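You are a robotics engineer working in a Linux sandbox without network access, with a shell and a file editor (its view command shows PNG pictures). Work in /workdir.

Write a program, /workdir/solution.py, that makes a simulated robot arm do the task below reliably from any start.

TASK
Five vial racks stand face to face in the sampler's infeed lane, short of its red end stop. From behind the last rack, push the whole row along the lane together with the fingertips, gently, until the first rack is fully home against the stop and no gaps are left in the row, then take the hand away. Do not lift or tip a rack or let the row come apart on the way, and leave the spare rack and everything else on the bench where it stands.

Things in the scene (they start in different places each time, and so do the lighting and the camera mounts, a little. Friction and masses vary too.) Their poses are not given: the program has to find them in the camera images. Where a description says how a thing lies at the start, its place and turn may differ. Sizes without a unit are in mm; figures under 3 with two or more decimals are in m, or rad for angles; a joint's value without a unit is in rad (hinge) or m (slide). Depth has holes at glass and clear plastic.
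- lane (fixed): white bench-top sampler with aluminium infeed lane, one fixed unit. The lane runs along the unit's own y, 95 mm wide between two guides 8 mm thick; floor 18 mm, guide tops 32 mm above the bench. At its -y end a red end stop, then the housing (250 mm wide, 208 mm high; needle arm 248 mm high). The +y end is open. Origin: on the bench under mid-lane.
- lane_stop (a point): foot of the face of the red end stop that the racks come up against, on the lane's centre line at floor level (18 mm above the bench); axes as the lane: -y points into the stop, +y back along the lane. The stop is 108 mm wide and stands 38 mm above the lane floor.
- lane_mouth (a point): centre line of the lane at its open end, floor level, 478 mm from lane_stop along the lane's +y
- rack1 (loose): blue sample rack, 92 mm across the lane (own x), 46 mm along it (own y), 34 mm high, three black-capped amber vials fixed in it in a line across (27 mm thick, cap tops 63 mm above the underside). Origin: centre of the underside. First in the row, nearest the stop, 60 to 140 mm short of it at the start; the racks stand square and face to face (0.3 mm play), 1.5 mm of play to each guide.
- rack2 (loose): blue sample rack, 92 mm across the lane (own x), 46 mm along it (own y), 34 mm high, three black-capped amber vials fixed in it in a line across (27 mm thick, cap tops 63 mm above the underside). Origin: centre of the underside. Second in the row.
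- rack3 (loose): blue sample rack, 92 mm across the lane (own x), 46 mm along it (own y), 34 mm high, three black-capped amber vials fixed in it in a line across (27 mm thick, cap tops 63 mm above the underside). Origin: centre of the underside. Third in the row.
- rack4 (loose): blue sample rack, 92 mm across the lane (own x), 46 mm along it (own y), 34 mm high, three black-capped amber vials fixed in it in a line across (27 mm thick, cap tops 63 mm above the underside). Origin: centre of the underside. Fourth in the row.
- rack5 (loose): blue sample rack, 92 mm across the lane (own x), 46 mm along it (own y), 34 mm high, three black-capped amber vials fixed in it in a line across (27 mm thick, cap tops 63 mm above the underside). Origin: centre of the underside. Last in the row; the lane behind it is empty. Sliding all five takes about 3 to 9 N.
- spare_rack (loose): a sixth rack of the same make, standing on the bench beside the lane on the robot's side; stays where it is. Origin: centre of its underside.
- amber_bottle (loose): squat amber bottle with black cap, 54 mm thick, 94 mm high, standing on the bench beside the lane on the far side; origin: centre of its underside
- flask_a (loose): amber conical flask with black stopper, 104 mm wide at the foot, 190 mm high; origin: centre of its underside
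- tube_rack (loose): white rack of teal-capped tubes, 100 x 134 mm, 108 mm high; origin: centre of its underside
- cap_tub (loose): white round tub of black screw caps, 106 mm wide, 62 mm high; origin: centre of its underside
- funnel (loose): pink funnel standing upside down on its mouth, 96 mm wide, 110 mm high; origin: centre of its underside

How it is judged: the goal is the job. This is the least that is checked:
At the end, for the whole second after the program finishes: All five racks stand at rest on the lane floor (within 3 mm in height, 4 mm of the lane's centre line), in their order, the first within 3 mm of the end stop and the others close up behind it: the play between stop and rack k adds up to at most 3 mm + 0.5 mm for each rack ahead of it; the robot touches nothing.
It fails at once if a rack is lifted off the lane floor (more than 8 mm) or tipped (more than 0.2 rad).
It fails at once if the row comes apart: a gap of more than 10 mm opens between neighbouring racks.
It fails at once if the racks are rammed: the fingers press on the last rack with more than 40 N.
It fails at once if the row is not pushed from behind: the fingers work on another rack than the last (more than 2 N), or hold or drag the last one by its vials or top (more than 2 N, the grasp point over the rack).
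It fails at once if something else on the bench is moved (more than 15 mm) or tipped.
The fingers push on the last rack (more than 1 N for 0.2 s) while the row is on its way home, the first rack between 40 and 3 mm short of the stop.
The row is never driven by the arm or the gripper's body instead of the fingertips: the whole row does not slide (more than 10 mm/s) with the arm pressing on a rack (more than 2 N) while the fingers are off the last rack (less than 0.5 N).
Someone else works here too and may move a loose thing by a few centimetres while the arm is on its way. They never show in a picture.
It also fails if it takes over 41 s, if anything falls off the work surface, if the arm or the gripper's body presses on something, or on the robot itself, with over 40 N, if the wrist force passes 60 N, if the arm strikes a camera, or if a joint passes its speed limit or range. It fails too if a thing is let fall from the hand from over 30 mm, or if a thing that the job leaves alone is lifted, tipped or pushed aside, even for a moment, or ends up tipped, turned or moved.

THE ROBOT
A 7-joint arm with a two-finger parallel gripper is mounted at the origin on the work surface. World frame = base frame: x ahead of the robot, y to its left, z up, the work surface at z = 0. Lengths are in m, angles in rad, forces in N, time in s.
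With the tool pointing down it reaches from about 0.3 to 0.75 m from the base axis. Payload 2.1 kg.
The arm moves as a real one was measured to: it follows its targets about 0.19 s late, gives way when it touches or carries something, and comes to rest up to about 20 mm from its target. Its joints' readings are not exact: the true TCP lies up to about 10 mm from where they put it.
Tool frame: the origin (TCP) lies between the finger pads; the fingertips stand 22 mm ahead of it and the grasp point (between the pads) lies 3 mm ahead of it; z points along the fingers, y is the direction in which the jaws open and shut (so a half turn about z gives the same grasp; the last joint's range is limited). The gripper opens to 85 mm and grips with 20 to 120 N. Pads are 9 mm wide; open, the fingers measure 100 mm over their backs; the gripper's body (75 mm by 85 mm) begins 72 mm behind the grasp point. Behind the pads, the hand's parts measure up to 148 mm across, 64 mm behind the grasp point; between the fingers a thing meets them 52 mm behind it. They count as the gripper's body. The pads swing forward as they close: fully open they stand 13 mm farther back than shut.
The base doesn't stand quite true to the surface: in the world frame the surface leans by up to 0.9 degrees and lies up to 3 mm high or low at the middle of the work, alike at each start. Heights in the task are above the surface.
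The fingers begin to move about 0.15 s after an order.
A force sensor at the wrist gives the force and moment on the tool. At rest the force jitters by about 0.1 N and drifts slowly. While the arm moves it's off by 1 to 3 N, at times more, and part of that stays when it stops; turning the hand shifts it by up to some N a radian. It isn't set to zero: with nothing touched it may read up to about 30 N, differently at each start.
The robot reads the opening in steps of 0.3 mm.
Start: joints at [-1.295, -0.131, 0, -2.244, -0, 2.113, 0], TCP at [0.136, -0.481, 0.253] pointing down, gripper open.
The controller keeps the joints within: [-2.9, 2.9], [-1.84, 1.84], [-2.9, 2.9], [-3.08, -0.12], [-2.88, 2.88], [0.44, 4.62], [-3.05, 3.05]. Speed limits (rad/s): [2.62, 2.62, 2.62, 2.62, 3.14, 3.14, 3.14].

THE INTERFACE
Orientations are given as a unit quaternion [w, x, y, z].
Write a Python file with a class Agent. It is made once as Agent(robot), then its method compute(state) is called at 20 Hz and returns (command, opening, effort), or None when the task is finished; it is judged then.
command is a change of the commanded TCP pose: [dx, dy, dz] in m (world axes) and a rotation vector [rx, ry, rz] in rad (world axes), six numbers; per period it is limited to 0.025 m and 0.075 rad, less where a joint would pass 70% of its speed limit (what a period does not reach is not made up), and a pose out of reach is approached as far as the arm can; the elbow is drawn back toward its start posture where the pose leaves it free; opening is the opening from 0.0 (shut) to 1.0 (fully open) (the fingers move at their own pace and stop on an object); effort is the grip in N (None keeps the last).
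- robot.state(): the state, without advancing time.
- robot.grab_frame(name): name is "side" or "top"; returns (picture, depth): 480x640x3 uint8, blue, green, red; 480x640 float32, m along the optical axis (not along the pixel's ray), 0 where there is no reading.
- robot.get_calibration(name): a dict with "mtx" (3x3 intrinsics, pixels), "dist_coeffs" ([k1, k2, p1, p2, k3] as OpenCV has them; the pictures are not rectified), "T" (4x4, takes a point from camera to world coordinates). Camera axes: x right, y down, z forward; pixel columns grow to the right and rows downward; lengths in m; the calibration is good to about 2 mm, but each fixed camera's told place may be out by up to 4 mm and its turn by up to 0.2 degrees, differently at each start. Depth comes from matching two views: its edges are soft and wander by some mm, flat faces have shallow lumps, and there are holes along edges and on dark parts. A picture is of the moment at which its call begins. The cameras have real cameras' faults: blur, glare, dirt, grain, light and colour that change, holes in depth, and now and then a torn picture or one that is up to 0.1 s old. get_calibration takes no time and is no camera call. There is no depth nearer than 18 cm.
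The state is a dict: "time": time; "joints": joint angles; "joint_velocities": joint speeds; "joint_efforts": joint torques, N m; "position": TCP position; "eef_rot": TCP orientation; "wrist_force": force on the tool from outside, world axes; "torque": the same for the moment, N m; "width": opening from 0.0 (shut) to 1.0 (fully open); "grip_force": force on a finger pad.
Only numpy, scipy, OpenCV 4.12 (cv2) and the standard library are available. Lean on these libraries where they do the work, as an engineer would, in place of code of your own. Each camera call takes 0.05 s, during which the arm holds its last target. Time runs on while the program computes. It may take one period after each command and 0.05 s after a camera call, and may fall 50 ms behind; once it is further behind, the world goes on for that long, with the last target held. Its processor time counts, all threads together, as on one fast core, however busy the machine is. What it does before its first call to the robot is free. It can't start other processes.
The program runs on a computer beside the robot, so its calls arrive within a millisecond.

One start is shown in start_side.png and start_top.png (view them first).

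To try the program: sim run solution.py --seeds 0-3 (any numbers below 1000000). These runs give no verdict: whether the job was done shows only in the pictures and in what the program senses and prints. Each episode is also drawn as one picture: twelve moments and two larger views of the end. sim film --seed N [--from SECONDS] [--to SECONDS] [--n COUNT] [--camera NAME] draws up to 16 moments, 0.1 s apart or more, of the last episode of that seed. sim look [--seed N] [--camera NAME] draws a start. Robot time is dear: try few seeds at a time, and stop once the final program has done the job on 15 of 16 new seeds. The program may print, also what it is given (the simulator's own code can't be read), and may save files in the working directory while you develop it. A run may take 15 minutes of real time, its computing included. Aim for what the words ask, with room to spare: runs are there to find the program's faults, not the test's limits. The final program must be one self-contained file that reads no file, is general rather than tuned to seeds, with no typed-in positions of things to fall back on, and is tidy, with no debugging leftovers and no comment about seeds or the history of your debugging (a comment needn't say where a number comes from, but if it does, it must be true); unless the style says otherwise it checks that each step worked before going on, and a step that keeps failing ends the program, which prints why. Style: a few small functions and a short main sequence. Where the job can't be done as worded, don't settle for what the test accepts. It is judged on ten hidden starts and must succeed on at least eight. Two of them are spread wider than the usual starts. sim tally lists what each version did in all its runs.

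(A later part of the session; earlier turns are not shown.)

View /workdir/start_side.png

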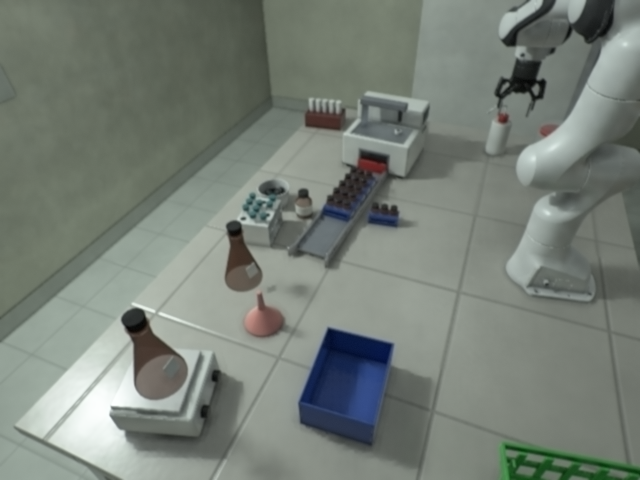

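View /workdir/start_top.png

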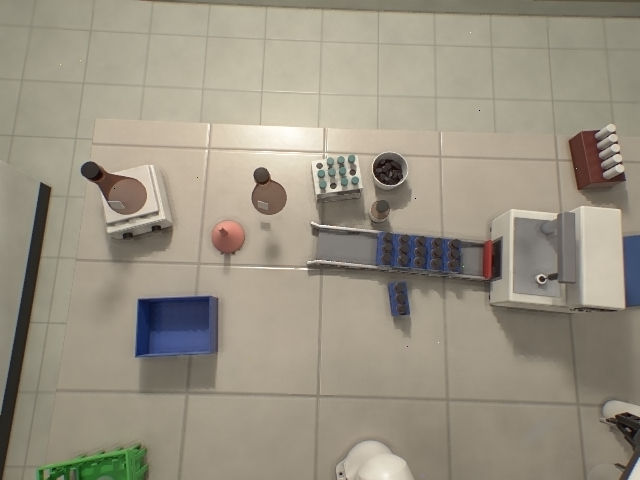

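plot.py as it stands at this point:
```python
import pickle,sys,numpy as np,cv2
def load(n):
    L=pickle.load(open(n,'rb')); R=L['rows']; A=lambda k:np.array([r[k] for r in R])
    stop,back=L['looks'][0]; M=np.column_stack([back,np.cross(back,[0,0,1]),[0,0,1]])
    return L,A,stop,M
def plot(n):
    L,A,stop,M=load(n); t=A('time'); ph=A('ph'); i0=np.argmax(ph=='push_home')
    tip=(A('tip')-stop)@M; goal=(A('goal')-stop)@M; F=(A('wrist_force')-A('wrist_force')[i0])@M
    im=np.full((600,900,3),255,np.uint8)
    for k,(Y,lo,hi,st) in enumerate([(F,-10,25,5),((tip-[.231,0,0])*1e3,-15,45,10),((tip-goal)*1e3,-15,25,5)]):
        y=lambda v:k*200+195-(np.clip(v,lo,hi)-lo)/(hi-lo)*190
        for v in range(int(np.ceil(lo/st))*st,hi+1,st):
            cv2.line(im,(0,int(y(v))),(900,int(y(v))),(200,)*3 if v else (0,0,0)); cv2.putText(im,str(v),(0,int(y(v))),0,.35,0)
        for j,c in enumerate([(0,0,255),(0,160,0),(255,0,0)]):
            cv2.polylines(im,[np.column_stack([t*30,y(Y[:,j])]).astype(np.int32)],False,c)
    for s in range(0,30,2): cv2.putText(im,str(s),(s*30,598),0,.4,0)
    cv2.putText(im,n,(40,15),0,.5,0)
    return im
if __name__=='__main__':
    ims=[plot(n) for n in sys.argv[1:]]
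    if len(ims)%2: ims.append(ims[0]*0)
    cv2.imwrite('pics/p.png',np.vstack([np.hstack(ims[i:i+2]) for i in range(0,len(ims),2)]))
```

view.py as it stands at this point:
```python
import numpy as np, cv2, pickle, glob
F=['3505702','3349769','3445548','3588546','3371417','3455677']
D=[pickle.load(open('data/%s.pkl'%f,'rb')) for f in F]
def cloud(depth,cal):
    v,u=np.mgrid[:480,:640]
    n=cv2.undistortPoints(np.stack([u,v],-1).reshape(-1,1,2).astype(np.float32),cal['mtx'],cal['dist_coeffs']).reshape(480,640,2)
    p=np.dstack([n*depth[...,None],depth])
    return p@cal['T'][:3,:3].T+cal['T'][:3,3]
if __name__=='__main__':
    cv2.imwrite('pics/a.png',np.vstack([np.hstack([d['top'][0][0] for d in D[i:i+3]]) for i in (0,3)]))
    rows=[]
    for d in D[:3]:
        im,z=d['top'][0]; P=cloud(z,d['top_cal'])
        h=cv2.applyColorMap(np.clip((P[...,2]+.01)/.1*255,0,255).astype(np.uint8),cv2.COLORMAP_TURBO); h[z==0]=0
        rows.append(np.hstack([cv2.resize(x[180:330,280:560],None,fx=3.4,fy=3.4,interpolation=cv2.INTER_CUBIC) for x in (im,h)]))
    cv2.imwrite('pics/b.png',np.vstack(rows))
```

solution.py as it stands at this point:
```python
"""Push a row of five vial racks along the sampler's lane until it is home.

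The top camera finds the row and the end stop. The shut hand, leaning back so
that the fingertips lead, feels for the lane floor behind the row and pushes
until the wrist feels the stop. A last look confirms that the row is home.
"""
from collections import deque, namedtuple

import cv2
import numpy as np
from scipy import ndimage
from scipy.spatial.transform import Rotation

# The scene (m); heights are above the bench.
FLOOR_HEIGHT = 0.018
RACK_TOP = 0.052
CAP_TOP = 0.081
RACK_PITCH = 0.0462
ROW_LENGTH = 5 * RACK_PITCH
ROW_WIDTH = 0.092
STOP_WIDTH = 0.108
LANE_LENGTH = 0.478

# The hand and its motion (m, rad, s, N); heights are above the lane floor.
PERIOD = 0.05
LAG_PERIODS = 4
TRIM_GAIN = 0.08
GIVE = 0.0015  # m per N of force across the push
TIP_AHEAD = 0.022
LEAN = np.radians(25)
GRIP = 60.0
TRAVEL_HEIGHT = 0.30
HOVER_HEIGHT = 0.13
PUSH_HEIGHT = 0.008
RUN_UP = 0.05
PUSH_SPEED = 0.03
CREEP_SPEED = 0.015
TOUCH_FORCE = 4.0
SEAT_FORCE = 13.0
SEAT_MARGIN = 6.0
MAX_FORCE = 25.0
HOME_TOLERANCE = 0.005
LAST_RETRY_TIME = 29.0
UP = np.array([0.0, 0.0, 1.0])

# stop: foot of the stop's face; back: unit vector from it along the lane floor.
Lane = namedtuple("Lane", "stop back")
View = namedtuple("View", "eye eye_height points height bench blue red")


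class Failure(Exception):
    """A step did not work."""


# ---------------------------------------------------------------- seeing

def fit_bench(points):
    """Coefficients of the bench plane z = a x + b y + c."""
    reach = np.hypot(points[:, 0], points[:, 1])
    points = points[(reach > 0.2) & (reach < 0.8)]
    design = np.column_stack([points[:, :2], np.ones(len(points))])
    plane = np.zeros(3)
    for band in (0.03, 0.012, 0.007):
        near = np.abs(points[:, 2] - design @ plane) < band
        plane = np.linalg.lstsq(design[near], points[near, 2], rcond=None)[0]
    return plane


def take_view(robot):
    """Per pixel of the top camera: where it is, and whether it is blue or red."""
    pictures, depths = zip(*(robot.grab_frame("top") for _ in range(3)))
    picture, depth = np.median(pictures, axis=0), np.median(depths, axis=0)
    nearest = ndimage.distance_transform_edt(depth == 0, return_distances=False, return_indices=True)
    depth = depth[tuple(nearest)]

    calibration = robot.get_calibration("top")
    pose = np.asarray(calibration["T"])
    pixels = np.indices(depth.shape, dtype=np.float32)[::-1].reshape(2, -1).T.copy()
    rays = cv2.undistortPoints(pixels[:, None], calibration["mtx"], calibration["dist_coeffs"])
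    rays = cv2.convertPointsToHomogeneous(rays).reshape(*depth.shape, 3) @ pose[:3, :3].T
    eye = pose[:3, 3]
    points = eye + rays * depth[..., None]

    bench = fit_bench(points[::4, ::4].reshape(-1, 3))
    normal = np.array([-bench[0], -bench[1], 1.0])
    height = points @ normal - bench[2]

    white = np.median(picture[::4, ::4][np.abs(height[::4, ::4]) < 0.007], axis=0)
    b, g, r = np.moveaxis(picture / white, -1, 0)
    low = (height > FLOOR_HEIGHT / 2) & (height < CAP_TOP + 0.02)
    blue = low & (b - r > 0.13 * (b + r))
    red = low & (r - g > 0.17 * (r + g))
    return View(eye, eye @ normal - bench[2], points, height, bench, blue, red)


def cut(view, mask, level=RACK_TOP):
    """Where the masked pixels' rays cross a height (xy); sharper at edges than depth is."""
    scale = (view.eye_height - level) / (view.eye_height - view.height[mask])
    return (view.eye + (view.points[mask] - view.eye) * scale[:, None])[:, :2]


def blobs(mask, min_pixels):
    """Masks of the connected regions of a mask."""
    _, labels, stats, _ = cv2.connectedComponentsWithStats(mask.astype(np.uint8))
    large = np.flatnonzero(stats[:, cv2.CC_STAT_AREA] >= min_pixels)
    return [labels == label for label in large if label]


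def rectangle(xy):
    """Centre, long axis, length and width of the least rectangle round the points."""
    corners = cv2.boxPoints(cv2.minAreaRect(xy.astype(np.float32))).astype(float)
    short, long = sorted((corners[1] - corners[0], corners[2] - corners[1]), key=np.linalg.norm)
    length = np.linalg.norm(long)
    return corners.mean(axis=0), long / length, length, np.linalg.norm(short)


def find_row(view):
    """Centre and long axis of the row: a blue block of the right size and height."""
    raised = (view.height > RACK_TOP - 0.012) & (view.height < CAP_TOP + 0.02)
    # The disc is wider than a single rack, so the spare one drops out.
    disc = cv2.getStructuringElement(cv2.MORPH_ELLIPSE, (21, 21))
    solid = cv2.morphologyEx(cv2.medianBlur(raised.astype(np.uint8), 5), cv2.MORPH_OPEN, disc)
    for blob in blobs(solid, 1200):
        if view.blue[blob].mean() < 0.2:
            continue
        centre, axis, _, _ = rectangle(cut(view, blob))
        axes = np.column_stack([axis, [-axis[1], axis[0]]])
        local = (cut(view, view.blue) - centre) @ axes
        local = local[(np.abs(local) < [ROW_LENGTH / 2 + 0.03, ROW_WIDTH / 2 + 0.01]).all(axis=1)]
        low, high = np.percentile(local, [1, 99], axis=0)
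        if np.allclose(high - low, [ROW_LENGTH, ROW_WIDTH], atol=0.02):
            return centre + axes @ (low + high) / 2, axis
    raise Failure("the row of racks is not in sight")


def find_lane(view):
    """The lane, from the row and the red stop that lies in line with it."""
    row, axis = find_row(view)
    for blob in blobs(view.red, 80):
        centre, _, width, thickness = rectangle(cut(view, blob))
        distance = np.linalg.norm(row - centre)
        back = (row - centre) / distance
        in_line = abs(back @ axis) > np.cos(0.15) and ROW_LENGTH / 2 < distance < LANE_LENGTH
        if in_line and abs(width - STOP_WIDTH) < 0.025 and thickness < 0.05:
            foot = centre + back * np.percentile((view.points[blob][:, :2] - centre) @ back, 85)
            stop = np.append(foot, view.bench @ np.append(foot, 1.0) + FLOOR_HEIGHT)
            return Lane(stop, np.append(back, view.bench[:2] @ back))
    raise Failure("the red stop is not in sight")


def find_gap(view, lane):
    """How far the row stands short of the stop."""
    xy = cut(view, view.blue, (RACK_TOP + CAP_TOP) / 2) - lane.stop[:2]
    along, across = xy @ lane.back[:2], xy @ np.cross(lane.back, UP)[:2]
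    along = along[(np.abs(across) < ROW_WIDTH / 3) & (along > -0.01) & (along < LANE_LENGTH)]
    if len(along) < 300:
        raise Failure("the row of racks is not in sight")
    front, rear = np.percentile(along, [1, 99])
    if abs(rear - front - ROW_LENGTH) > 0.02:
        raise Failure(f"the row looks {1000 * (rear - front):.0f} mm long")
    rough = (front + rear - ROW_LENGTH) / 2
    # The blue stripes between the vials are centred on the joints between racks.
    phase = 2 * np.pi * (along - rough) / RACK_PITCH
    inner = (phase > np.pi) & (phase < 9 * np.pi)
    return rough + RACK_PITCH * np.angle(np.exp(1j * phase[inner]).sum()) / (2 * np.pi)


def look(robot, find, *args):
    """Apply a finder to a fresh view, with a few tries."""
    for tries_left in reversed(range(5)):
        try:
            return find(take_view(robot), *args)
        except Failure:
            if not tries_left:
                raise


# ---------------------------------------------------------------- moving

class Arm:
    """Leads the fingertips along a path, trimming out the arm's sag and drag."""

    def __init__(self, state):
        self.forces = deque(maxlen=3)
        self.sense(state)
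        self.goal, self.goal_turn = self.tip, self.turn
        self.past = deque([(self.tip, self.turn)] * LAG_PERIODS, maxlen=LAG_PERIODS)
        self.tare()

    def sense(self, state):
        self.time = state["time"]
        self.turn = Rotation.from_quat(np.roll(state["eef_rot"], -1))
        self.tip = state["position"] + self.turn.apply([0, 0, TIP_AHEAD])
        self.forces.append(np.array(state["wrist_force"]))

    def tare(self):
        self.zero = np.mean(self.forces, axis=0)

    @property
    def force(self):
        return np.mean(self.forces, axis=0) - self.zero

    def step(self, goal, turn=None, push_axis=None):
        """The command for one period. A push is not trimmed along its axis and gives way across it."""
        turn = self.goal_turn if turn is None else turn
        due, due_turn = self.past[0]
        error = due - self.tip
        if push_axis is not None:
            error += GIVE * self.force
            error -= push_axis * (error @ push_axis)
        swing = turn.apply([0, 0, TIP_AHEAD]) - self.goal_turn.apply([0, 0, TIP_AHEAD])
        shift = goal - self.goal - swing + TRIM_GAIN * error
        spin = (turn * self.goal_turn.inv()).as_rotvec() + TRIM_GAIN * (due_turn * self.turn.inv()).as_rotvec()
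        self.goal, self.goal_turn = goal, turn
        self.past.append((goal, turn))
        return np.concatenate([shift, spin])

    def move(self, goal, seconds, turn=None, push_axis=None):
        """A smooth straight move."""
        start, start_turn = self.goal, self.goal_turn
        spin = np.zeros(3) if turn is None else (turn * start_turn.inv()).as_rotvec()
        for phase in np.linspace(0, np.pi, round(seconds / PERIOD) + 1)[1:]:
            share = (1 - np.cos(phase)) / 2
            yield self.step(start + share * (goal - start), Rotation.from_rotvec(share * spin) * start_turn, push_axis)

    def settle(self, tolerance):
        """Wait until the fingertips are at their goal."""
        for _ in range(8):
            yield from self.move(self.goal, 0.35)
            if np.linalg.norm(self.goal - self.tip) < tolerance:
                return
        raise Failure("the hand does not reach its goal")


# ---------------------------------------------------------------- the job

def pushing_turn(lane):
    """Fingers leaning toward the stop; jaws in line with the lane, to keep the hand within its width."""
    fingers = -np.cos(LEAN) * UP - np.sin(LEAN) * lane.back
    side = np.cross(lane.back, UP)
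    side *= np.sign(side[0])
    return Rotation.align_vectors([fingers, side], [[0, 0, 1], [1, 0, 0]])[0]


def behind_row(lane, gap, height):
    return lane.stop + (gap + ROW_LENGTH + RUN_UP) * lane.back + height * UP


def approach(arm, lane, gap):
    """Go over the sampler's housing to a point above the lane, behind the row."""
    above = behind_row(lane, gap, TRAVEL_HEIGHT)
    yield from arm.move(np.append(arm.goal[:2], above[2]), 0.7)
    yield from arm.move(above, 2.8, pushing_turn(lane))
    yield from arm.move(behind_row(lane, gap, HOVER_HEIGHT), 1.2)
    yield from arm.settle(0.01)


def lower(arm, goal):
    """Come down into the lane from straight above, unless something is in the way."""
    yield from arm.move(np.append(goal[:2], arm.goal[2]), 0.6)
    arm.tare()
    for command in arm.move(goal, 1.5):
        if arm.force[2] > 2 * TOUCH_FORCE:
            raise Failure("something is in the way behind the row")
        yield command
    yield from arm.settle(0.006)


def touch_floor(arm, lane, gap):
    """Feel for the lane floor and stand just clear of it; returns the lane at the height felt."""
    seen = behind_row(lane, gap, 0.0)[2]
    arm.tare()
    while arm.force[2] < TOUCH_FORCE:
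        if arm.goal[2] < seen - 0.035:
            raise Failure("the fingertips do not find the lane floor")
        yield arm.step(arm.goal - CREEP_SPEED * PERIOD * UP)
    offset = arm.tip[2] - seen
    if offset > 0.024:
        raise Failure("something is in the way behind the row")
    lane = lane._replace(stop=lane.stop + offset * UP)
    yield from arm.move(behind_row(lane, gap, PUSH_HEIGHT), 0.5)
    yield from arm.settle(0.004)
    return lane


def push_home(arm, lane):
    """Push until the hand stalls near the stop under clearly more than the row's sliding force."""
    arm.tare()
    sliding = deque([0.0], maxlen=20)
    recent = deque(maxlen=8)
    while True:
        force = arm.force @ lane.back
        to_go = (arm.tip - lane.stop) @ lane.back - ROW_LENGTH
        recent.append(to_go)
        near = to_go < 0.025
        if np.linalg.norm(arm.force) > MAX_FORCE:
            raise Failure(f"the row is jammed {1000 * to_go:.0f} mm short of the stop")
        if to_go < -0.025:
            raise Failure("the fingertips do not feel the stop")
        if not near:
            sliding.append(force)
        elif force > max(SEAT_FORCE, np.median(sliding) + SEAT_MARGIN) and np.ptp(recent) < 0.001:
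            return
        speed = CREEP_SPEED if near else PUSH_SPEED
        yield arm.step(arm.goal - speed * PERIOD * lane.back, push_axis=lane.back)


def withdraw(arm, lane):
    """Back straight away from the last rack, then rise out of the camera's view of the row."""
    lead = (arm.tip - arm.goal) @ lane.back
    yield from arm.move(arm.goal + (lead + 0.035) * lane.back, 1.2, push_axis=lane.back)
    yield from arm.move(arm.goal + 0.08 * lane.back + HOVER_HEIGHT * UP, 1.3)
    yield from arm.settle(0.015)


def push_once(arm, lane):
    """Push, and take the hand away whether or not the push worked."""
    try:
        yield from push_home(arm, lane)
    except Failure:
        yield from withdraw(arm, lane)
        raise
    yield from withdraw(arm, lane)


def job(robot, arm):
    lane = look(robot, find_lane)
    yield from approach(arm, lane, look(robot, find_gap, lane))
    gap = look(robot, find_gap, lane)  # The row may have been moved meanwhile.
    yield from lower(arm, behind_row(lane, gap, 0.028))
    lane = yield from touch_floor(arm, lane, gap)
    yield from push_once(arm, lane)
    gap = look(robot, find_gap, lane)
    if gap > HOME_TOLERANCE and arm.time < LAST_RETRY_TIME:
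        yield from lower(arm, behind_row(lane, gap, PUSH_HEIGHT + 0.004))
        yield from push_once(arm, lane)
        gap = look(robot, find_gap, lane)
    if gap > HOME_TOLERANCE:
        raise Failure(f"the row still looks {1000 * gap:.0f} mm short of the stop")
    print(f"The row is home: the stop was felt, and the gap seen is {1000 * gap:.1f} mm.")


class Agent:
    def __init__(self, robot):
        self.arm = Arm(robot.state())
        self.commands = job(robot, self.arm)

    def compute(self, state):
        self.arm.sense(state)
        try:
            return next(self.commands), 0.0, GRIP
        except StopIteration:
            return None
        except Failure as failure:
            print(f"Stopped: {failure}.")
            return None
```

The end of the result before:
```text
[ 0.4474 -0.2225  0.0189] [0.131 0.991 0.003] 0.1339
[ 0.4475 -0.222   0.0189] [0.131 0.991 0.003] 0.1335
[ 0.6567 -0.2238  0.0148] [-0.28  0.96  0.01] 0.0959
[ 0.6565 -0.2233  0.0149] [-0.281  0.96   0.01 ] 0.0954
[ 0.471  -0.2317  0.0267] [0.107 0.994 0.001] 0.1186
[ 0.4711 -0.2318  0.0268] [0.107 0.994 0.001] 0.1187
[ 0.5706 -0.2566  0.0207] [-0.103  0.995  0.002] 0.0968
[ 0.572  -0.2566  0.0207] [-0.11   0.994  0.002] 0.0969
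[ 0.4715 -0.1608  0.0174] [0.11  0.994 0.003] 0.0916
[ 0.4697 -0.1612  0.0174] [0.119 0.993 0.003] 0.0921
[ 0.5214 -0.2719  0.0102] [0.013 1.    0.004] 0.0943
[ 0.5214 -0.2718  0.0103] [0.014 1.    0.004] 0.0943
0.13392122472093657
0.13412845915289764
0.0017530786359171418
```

```bash
cd /workdir; rm data/log*.pk; cat solution.py wrap.txt > dev.py; sim run dev.py --seeds 1-4; python3 plot.py data/log*.pk
```

View /workdir/pics/p.png

```text
seed 1: ran (26.66 s, 0.26 s of it while the program computed)
  peaks (forces smoothed over 0.04 s; joint_speed as a share of its limit): {'wrist_N': 15.8, 'joint_speed': 0.38}
  printed:
    Stopped: the row looks 201 mm long.
    data/log3349769.pk [[[0.6566, -0.2235, 0.0149], [-0.2804, 0.9599, 0.0098]], 0.0955, 0.096]
seed 2: ran (25.63 s, 0.18 s of it while the program computed)
  peaks (forces smoothed over 0.04 s; joint_speed as a share of its limit): {'wrist_N': 13.57, 'joint_speed': 0.47}
  printed:
    The row is home: the stop was felt, and the gap seen is 2.1 mm.
    data/log3445548.pk [[[0.471, -0.2319, 0.0268], [0.1071, 0.9942, 0.0011]], 0.1188, 0.1191, 0.0021]
seed 3: ran (26.75 s, 0.25 s of it while the program computed)
  peaks (forces smoothed over 0.04 s; joint_speed as a share of its limit): {'wrist_N': 13.98, 'joint_speed': 0.37}
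  printed:
    Stopped: the row looks 200 mm long.
    data/log3588546.pk [[[0.5706, -0.2566, 0.0207], [-0.1022, 0.9948, 0.0023]], 0.0968, 0.0969]
seed 4: ran (24.44 s, 0.19 s of it while the program computed)
  peaks (forces smoothed over 0.04 s; joint_speed as a share of its limit): {'wrist_N': 14.35, 'joint_speed': 0.52}
  printed:
    The row is home: the stop was felt, and the gap seen is 2.6 mm.
    data/log3371417.pk [[[0.4714, -0.1611, 0.0174], [0.1119, 0.9937, 0.0028]], 0.0918, 0.092, 0.0026]
seed 1 drawn, picture: /workdir/pics/film_12_1.png
seed 2 drawn, picture: /workdir/pics/film_12_2.png
seed 3 drawn, picture: /workdir/pics/film_12_3.png
seed 4 drawn, picture: /workdir/pics/film_12_4.png
4 run
```

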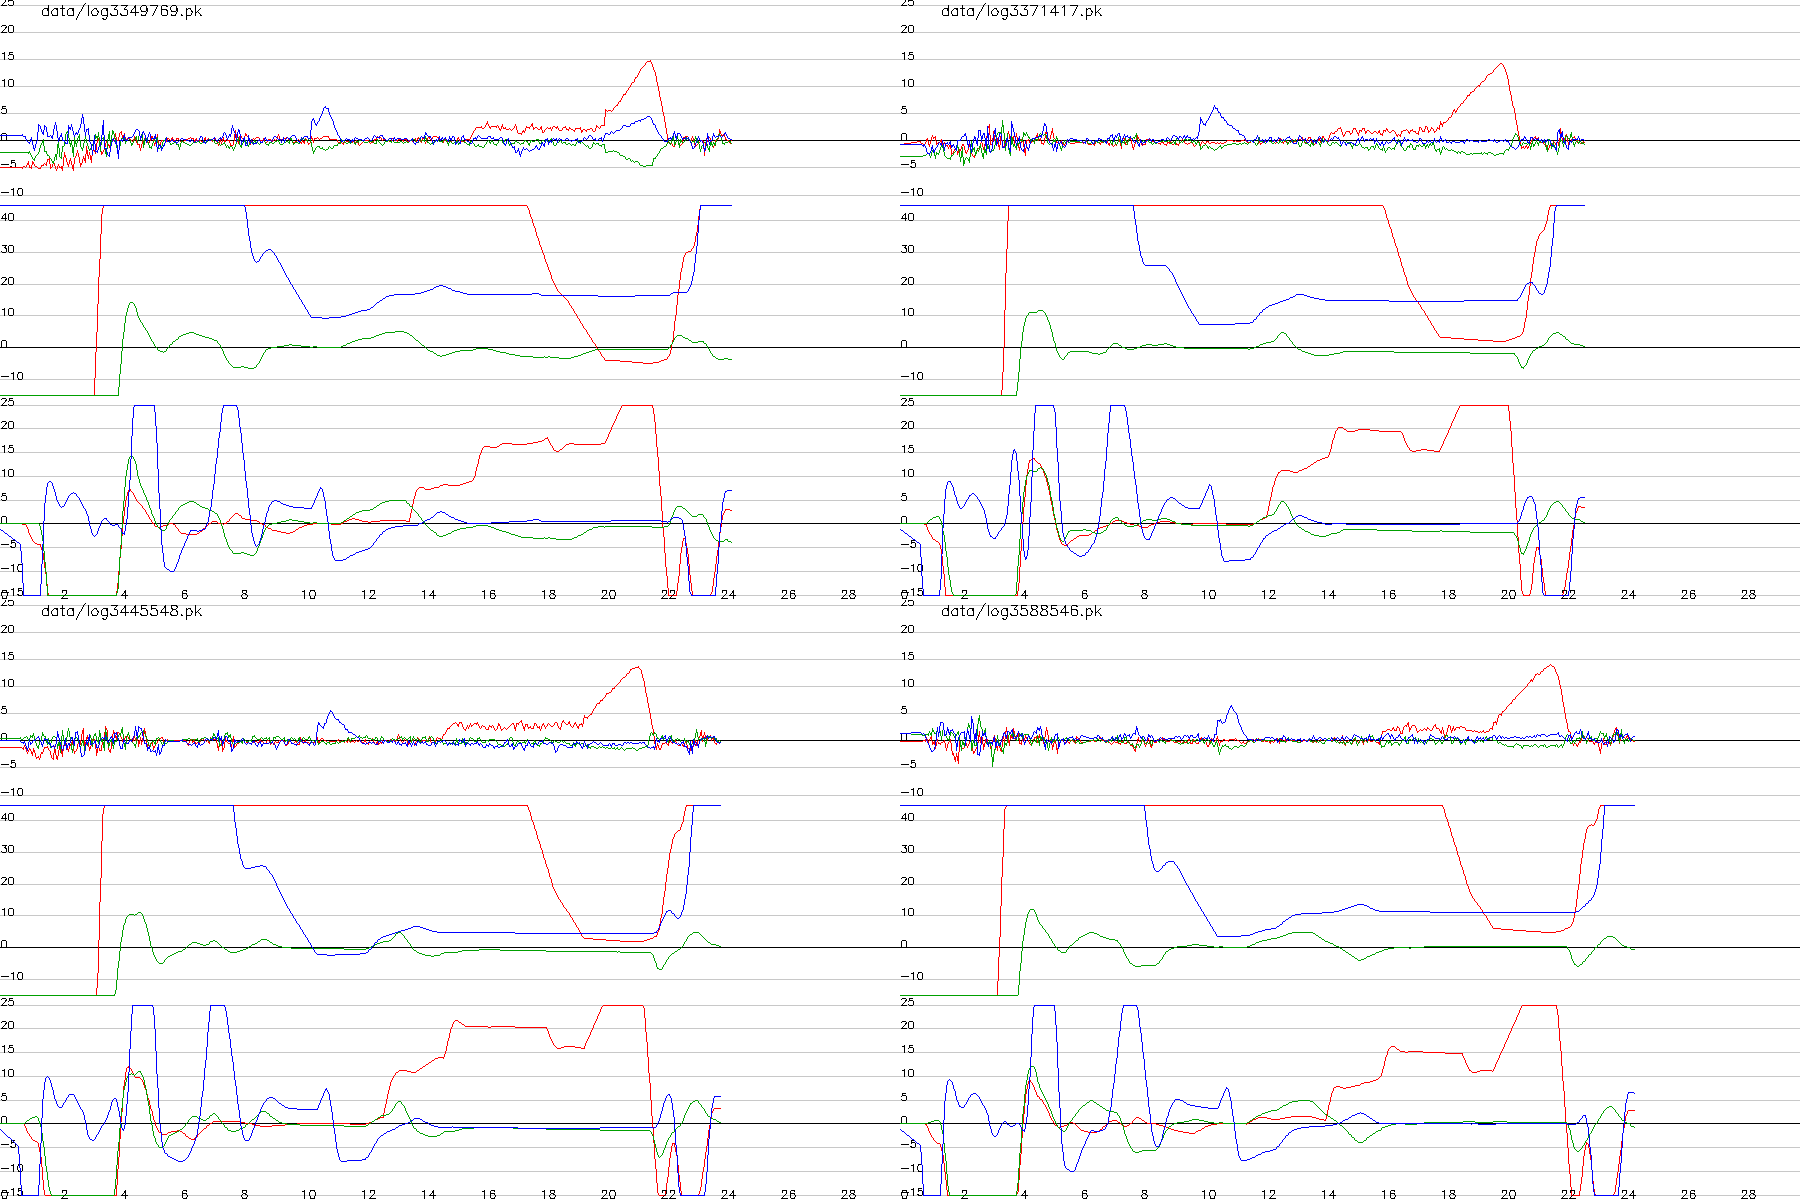

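```bash
cd /workdir; python3 - <<'E'
s=open('solution.py').read()
s=s.replace('bench blue red")','bench blue red caps")')
s=s.replace('''    return View(eye, eye @ normal - bench[2], points, height, bench, blue, red)''','''    caps = low & (height > CAP_TOP - 0.012)
    return View(eye, eye @ normal - bench[2], points, height, bench, blue, red, caps)''')
s=s.replace("where it is, and whether it is blue or red.","where it is, and whether it is blue, red or level with the vial caps.")
s=s.replace("local = (cut(view, view.blue) - centre)","local = (cut(view, view.blue | (view.caps & blob)) - centre)")
a=s.index('def find_gap'); b=s.index('    # The blue stripes')
s=s[:a]+'''def along_lane(view, lane, mask):
    """Distances from the stop of the masked pixels that lie in the middle of the lane."""
    xy = cut(view, mask, (RACK_TOP + CAP_TOP) / 2) - lane.stop[:2]
    along, across = xy @ lane.back[:2], xy @ np.cross(lane.back, UP)[:2]
    along = along[(np.abs(across) < ROW_WIDTH / 3) & (along > -0.01) & (along < LANE_LENGTH)]
    if len(along) < 200:
        raise Failure("the row of racks is not in sight")
    return along


def find_gap(view, lane):
    """How far the row stands short of the stop."""
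    along = along_lane(view, lane, view.blue)
    rear = np.percentile(along, 99)
    # The first rack's vials can hide its front edge.
    front = np.percentile(along_lane(view, lane, view.blue | view.caps), 1)
    if abs(rear - front - ROW_LENGTH) > 0.022:
        raise Failure(f"the row looks {1000 * (rear - front):.0f} mm long")
    rough = (front + rear - ROW_LENGTH) / 2
'''+s[b:]
s=s.replace('''    def settle(self, tolerance):
        """Wait until the fingertips are at their goal."""
        for _ in range(8):
            yield from self.move(self.goal, 0.35)
            if np.linalg.norm(self.goal - self.tip) < tolerance:''','''    def settle(self, sideways, vertical):
        """Wait until the fingertips are this close to their goal."""
        for _ in range(12):
            yield from self.move(self.goal, 0.35)
            error = self.goal - self.tip
            if np.hypot(*error[:2]) < sideways and abs(error[2]) < vertical:''')
s=s.replace("settle(0.01)","settle(0.01, 0.01)").replace("settle(0.006)","settle(0.008, 0.006)").replace("settle(0.004)","settle(0.008, 0.003)").replace("settle(0.015)","settle(0.02, 0.02)").replace("gap, 0.028","gap, 0.032")
open('solution.py','w').write(s)
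E
cat > t4.py <<'E'
import pickle,glob,numpy as np,cv2,solution as S
class R:
    def __init__(s,f,c): s.f=f; s.c=c; s.i=0
    def grab_frame(s,n): s.i+=1; return s.f[s.i%len(s.f)]
    def get_calibration(s,n): return s.c
ims=[]
for n in sorted(glob.glob('data/log*.pk')):
    L=pickle.load(open(n,'rb')); fr=L['frames']
    v=S.take_view(R([fr[0][0]],L['cal'])); lane=S.find_lane(v); w=S.take_view(R([fr[-1][0]],L['cal']))
    al=(v.points[v.red][:,:2]-lane.stop[:2])@lane.back[:2]; fl=(S.cut(v,v.red,.018)-lane.stop[:2])@lane.back[:2]; k=(abs(al)<.03)&(abs((v.points[v.red]-lane.stop)@np.cross(lane.back,S.UP))<.06)
    ln=[np.percentile(S.along_lane(x,lane,x.blue),99)-np.percentile(S.along_lane(x,lane,x.blue|x.caps),1) for x in (v,w)]
    print(n,'gap',round(S.find_gap(w,lane)*1e3,1),'len',np.round(ln,3),(np.percentile(al[k],[50,85,90,95])*1e3).round(1),(np.percentile(fl[k],[50,90,95])*1e3).round(1))
    cal=L['cal']; Ti=np.linalg.inv(cal['T']); ac=np.cross(lane.back,S.UP)
    a,c=np.meshgrid(np.arange(.5,-.05,-.0008),np.arange(-.07,.07,.0008))
    P=lane.stop+a[...,None]*lane.back+c[...,None]*ac+[0,0,.034]
    uv=cv2.projectPoints(P.reshape(-1,3),cv2.Rodrigues(Ti[:3,:3])[0],Ti[:3,3],cal['mtx'],cal['dist_coeffs'])[0].reshape(*a.shape,2).astype(np.float32)
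    ims.append(np.hstack([cv2.remap(fr[i][0][0],uv,None,cv2.INTER_CUBIC) for i in (2,-1)]))
cv2.imwrite('pics/b.png',np.vstack(ims))
E
python3 t4.py
```

View /workdir/pics/b.png

```text
data/log3349769.pk gap 2.8 len [0.235 0.229] [-5.   0.   0.9  1.6] [-15.4  -2.1  -0.3]
data/log3371417.pk gap 3.3 len [0.231 0.224] [-3.6 -0.   0.6  1.5] [-10.3  -1.8  -0.7]
data/log3445548.pk gap 1.6 len [0.233 0.229] [-5.2 -0.   0.8  1.8] [-14.7  -3.3  -1.5]
data/log3588546.pk gap 2.4 len [0.231 0.228] [-4.  -0.   0.6  1.4] [-14.8  -1.9  -0.1]
```

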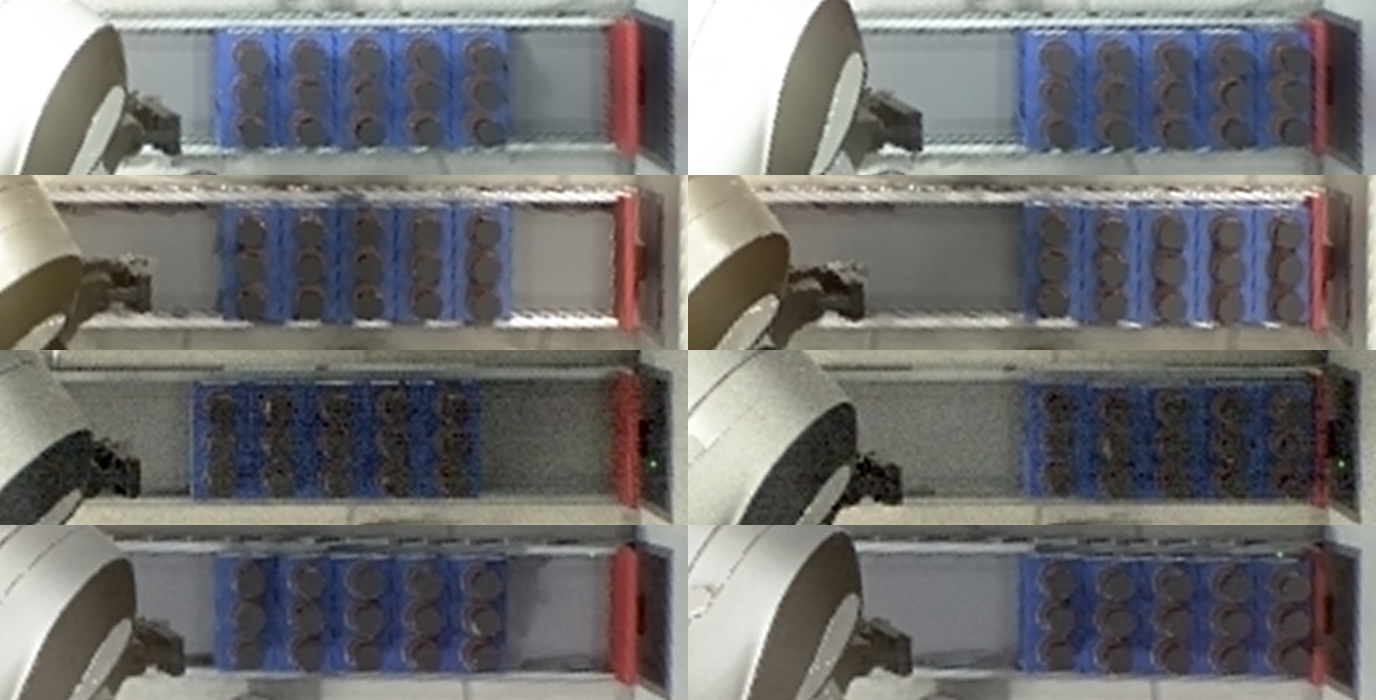

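```bash
cd /workdir; python3 - <<'E'
s=open('solution.py').read()
s=s.replace("@ back, 85)","@ back, 95)")
s=s.replace('''    above = behind_row(lane, gap, TRAVEL_HEIGHT)
    yield from arm.move(np.append(arm.goal[:2], above[2]), 0.7)
    yield from arm.move(above, 2.8, pushing_turn(lane))
    yield from arm.move(behind_row(lane, gap, HOVER_HEIGHT), 1.2)
''','''    above = behind_row(lane, gap + STAND_OFF, TRAVEL_HEIGHT)
    yield from arm.move(np.append(arm.goal[:2], above[2]), 0.7)
    yield from arm.move(above, 2.8, pushing_turn(lane))
    yield from arm.move(behind_row(lane, gap + STAND_OFF, HOVER_HEIGHT), 1.2)
''')
s=s.replace("RUN_UP = 0.05\n","RUN_UP = 0.05\nSTAND_OFF = 0.04  # keeps the hovering hand from hiding the row\n")
s=s.replace("arm.goal[2]), 0.6)","arm.goal[2]), 0.8)")
open('solution.py','w').write(s)
E
rm data/log*.pk; sed 's/^HOME_TOLERANCE = .*/HOME_TOLERANCE = -1/' solution.py | cat - wrap.txt > dev.py; sim run dev.py --seeds 5; python3 plot.py data/log*.pk
cat > t5.py <<'E'
from plot import *
import glob
from scipy.spatial.transform import Rotation as Ro
L,A,stop,M=load(glob.glob('data/log*.pk')[0]); ph=A('ph');F=A('wrist_force');T=A('torque');t=A('time')
for p in ('touch_floor','push_home'):
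    i=np.flatnonzero((ph==p)&(t<25)); f=F[i]-F[i[:10]].mean(0); m=T[i]-T[i[:10]].mean(0); k=np.linalg.norm(f,axis=1)>4
    R=Ro.from_quat(np.roll(A('eef_rot')[i[k]],-1,1)); f=R.inv().apply(f[k]).mean(0); m=R.inv().apply(m[k]).mean(0)
    print(p,f.round(2),m.round(3),'lever z (on axis)',-m[0]/f[1])
E
python3 t5.py; sim run solution.py --seeds 100-105
```

View /workdir/pics/p.png

```text
seed 5: ran (34.93 s, 0.28 s of it while the program computed)
  peaks (forces smoothed over 0.04 s; joint_speed as a share of its limit): {'wrist_N': 14.37, 'joint_speed': 0.43}
  printed:
    Stopped: the row still looks 3 mm short of the stop.
    data/log3455677.pk [[[0.5214, -0.2708, 0.0102], [0.0139, 0.9999, 0.0037]], 0.0932, 0.0943, 0.0031, 0.0032]
seed 5 drawn, picture: /workdir/pics/film_13_5.png
1 run
touch_floor [-1.04  2.2  -4.36] [-0.651 -0.3   -0.004] lever z (on axis) 0.2957885615550905
push_home [-1.29 -7.31 -4.05] [ 2.213 -0.474  0.059] lever z (on axis) 0.30277749323128395
seed 100: ran (24.54 s, 0.29 s of it while the program computed)
  peaks (forces smoothed over 0.04 s; joint_speed as a share of its limit): {'wrist_N': 13.8, 'joint_speed': 0.53}
  printed:
    The row is home: the stop was felt, and the gap seen is -0.3 mm.
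seed 101: ran (24.52 s, 0.17 s of it while the program computed)
  peaks (forces smoothed over 0.04 s; joint_speed as a share of its limit): {'wrist_N': 15.8, 'joint_speed': 0.3}
  printed:
    The row is home: the stop was felt, and the gap seen is 2.4 mm.
seed 102: ran (2.38 s, 0.33 s of it while the program computed)
  peaks (forces smoothed over 0.04 s; joint_speed as a share of its limit): {'wrist_N': 0.06, 'joint_speed': 0.0}
  printed:
    Stopped: the red stop is not in sight.
seed 103: ran (23.41 s, 0.26 s of it while the program computed)
  peaks (forces smoothed over 0.04 s; joint_speed as a share of its limit): {'wrist_N': 13.58, 'joint_speed': 0.49}
  printed:
    The row is home: the stop was felt, and the gap seen is -0.1 mm.
seed 104: ran (25.04 s, 0.24 s of it while the program computed)
  peaks (forces smoothed over 0.04 s; joint_speed as a share of its limit): {'wrist_N': 14.19, 'joint_speed': 0.51}
  printed:
    The row is home: the stop was felt, and the gap seen is 3.2 mm.
seed 105: ran (23.41 s, 0.21 s of it while the program computed)
  peaks (forces smoothed over 0.04 s; joint_speed as a share of its limit): {'wrist_N': 13.98, 'joint_speed': 0.31}
  printed:
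    The row is home: the stop was felt, and the gap seen is -1.7 mm.
seed 100 drawn, picture: /workdir/pics/film_19_100.png
seed 101 drawn, picture: /workdir/pics/film_19_101.png
seed 103 drawn, picture: /workdir/pics/film_19_103.png
seed 104 drawn, picture: /workdir/pics/film_19_104.png
seed 105 drawn, picture: /workdir/pics/film_19_105.png
6 run
```

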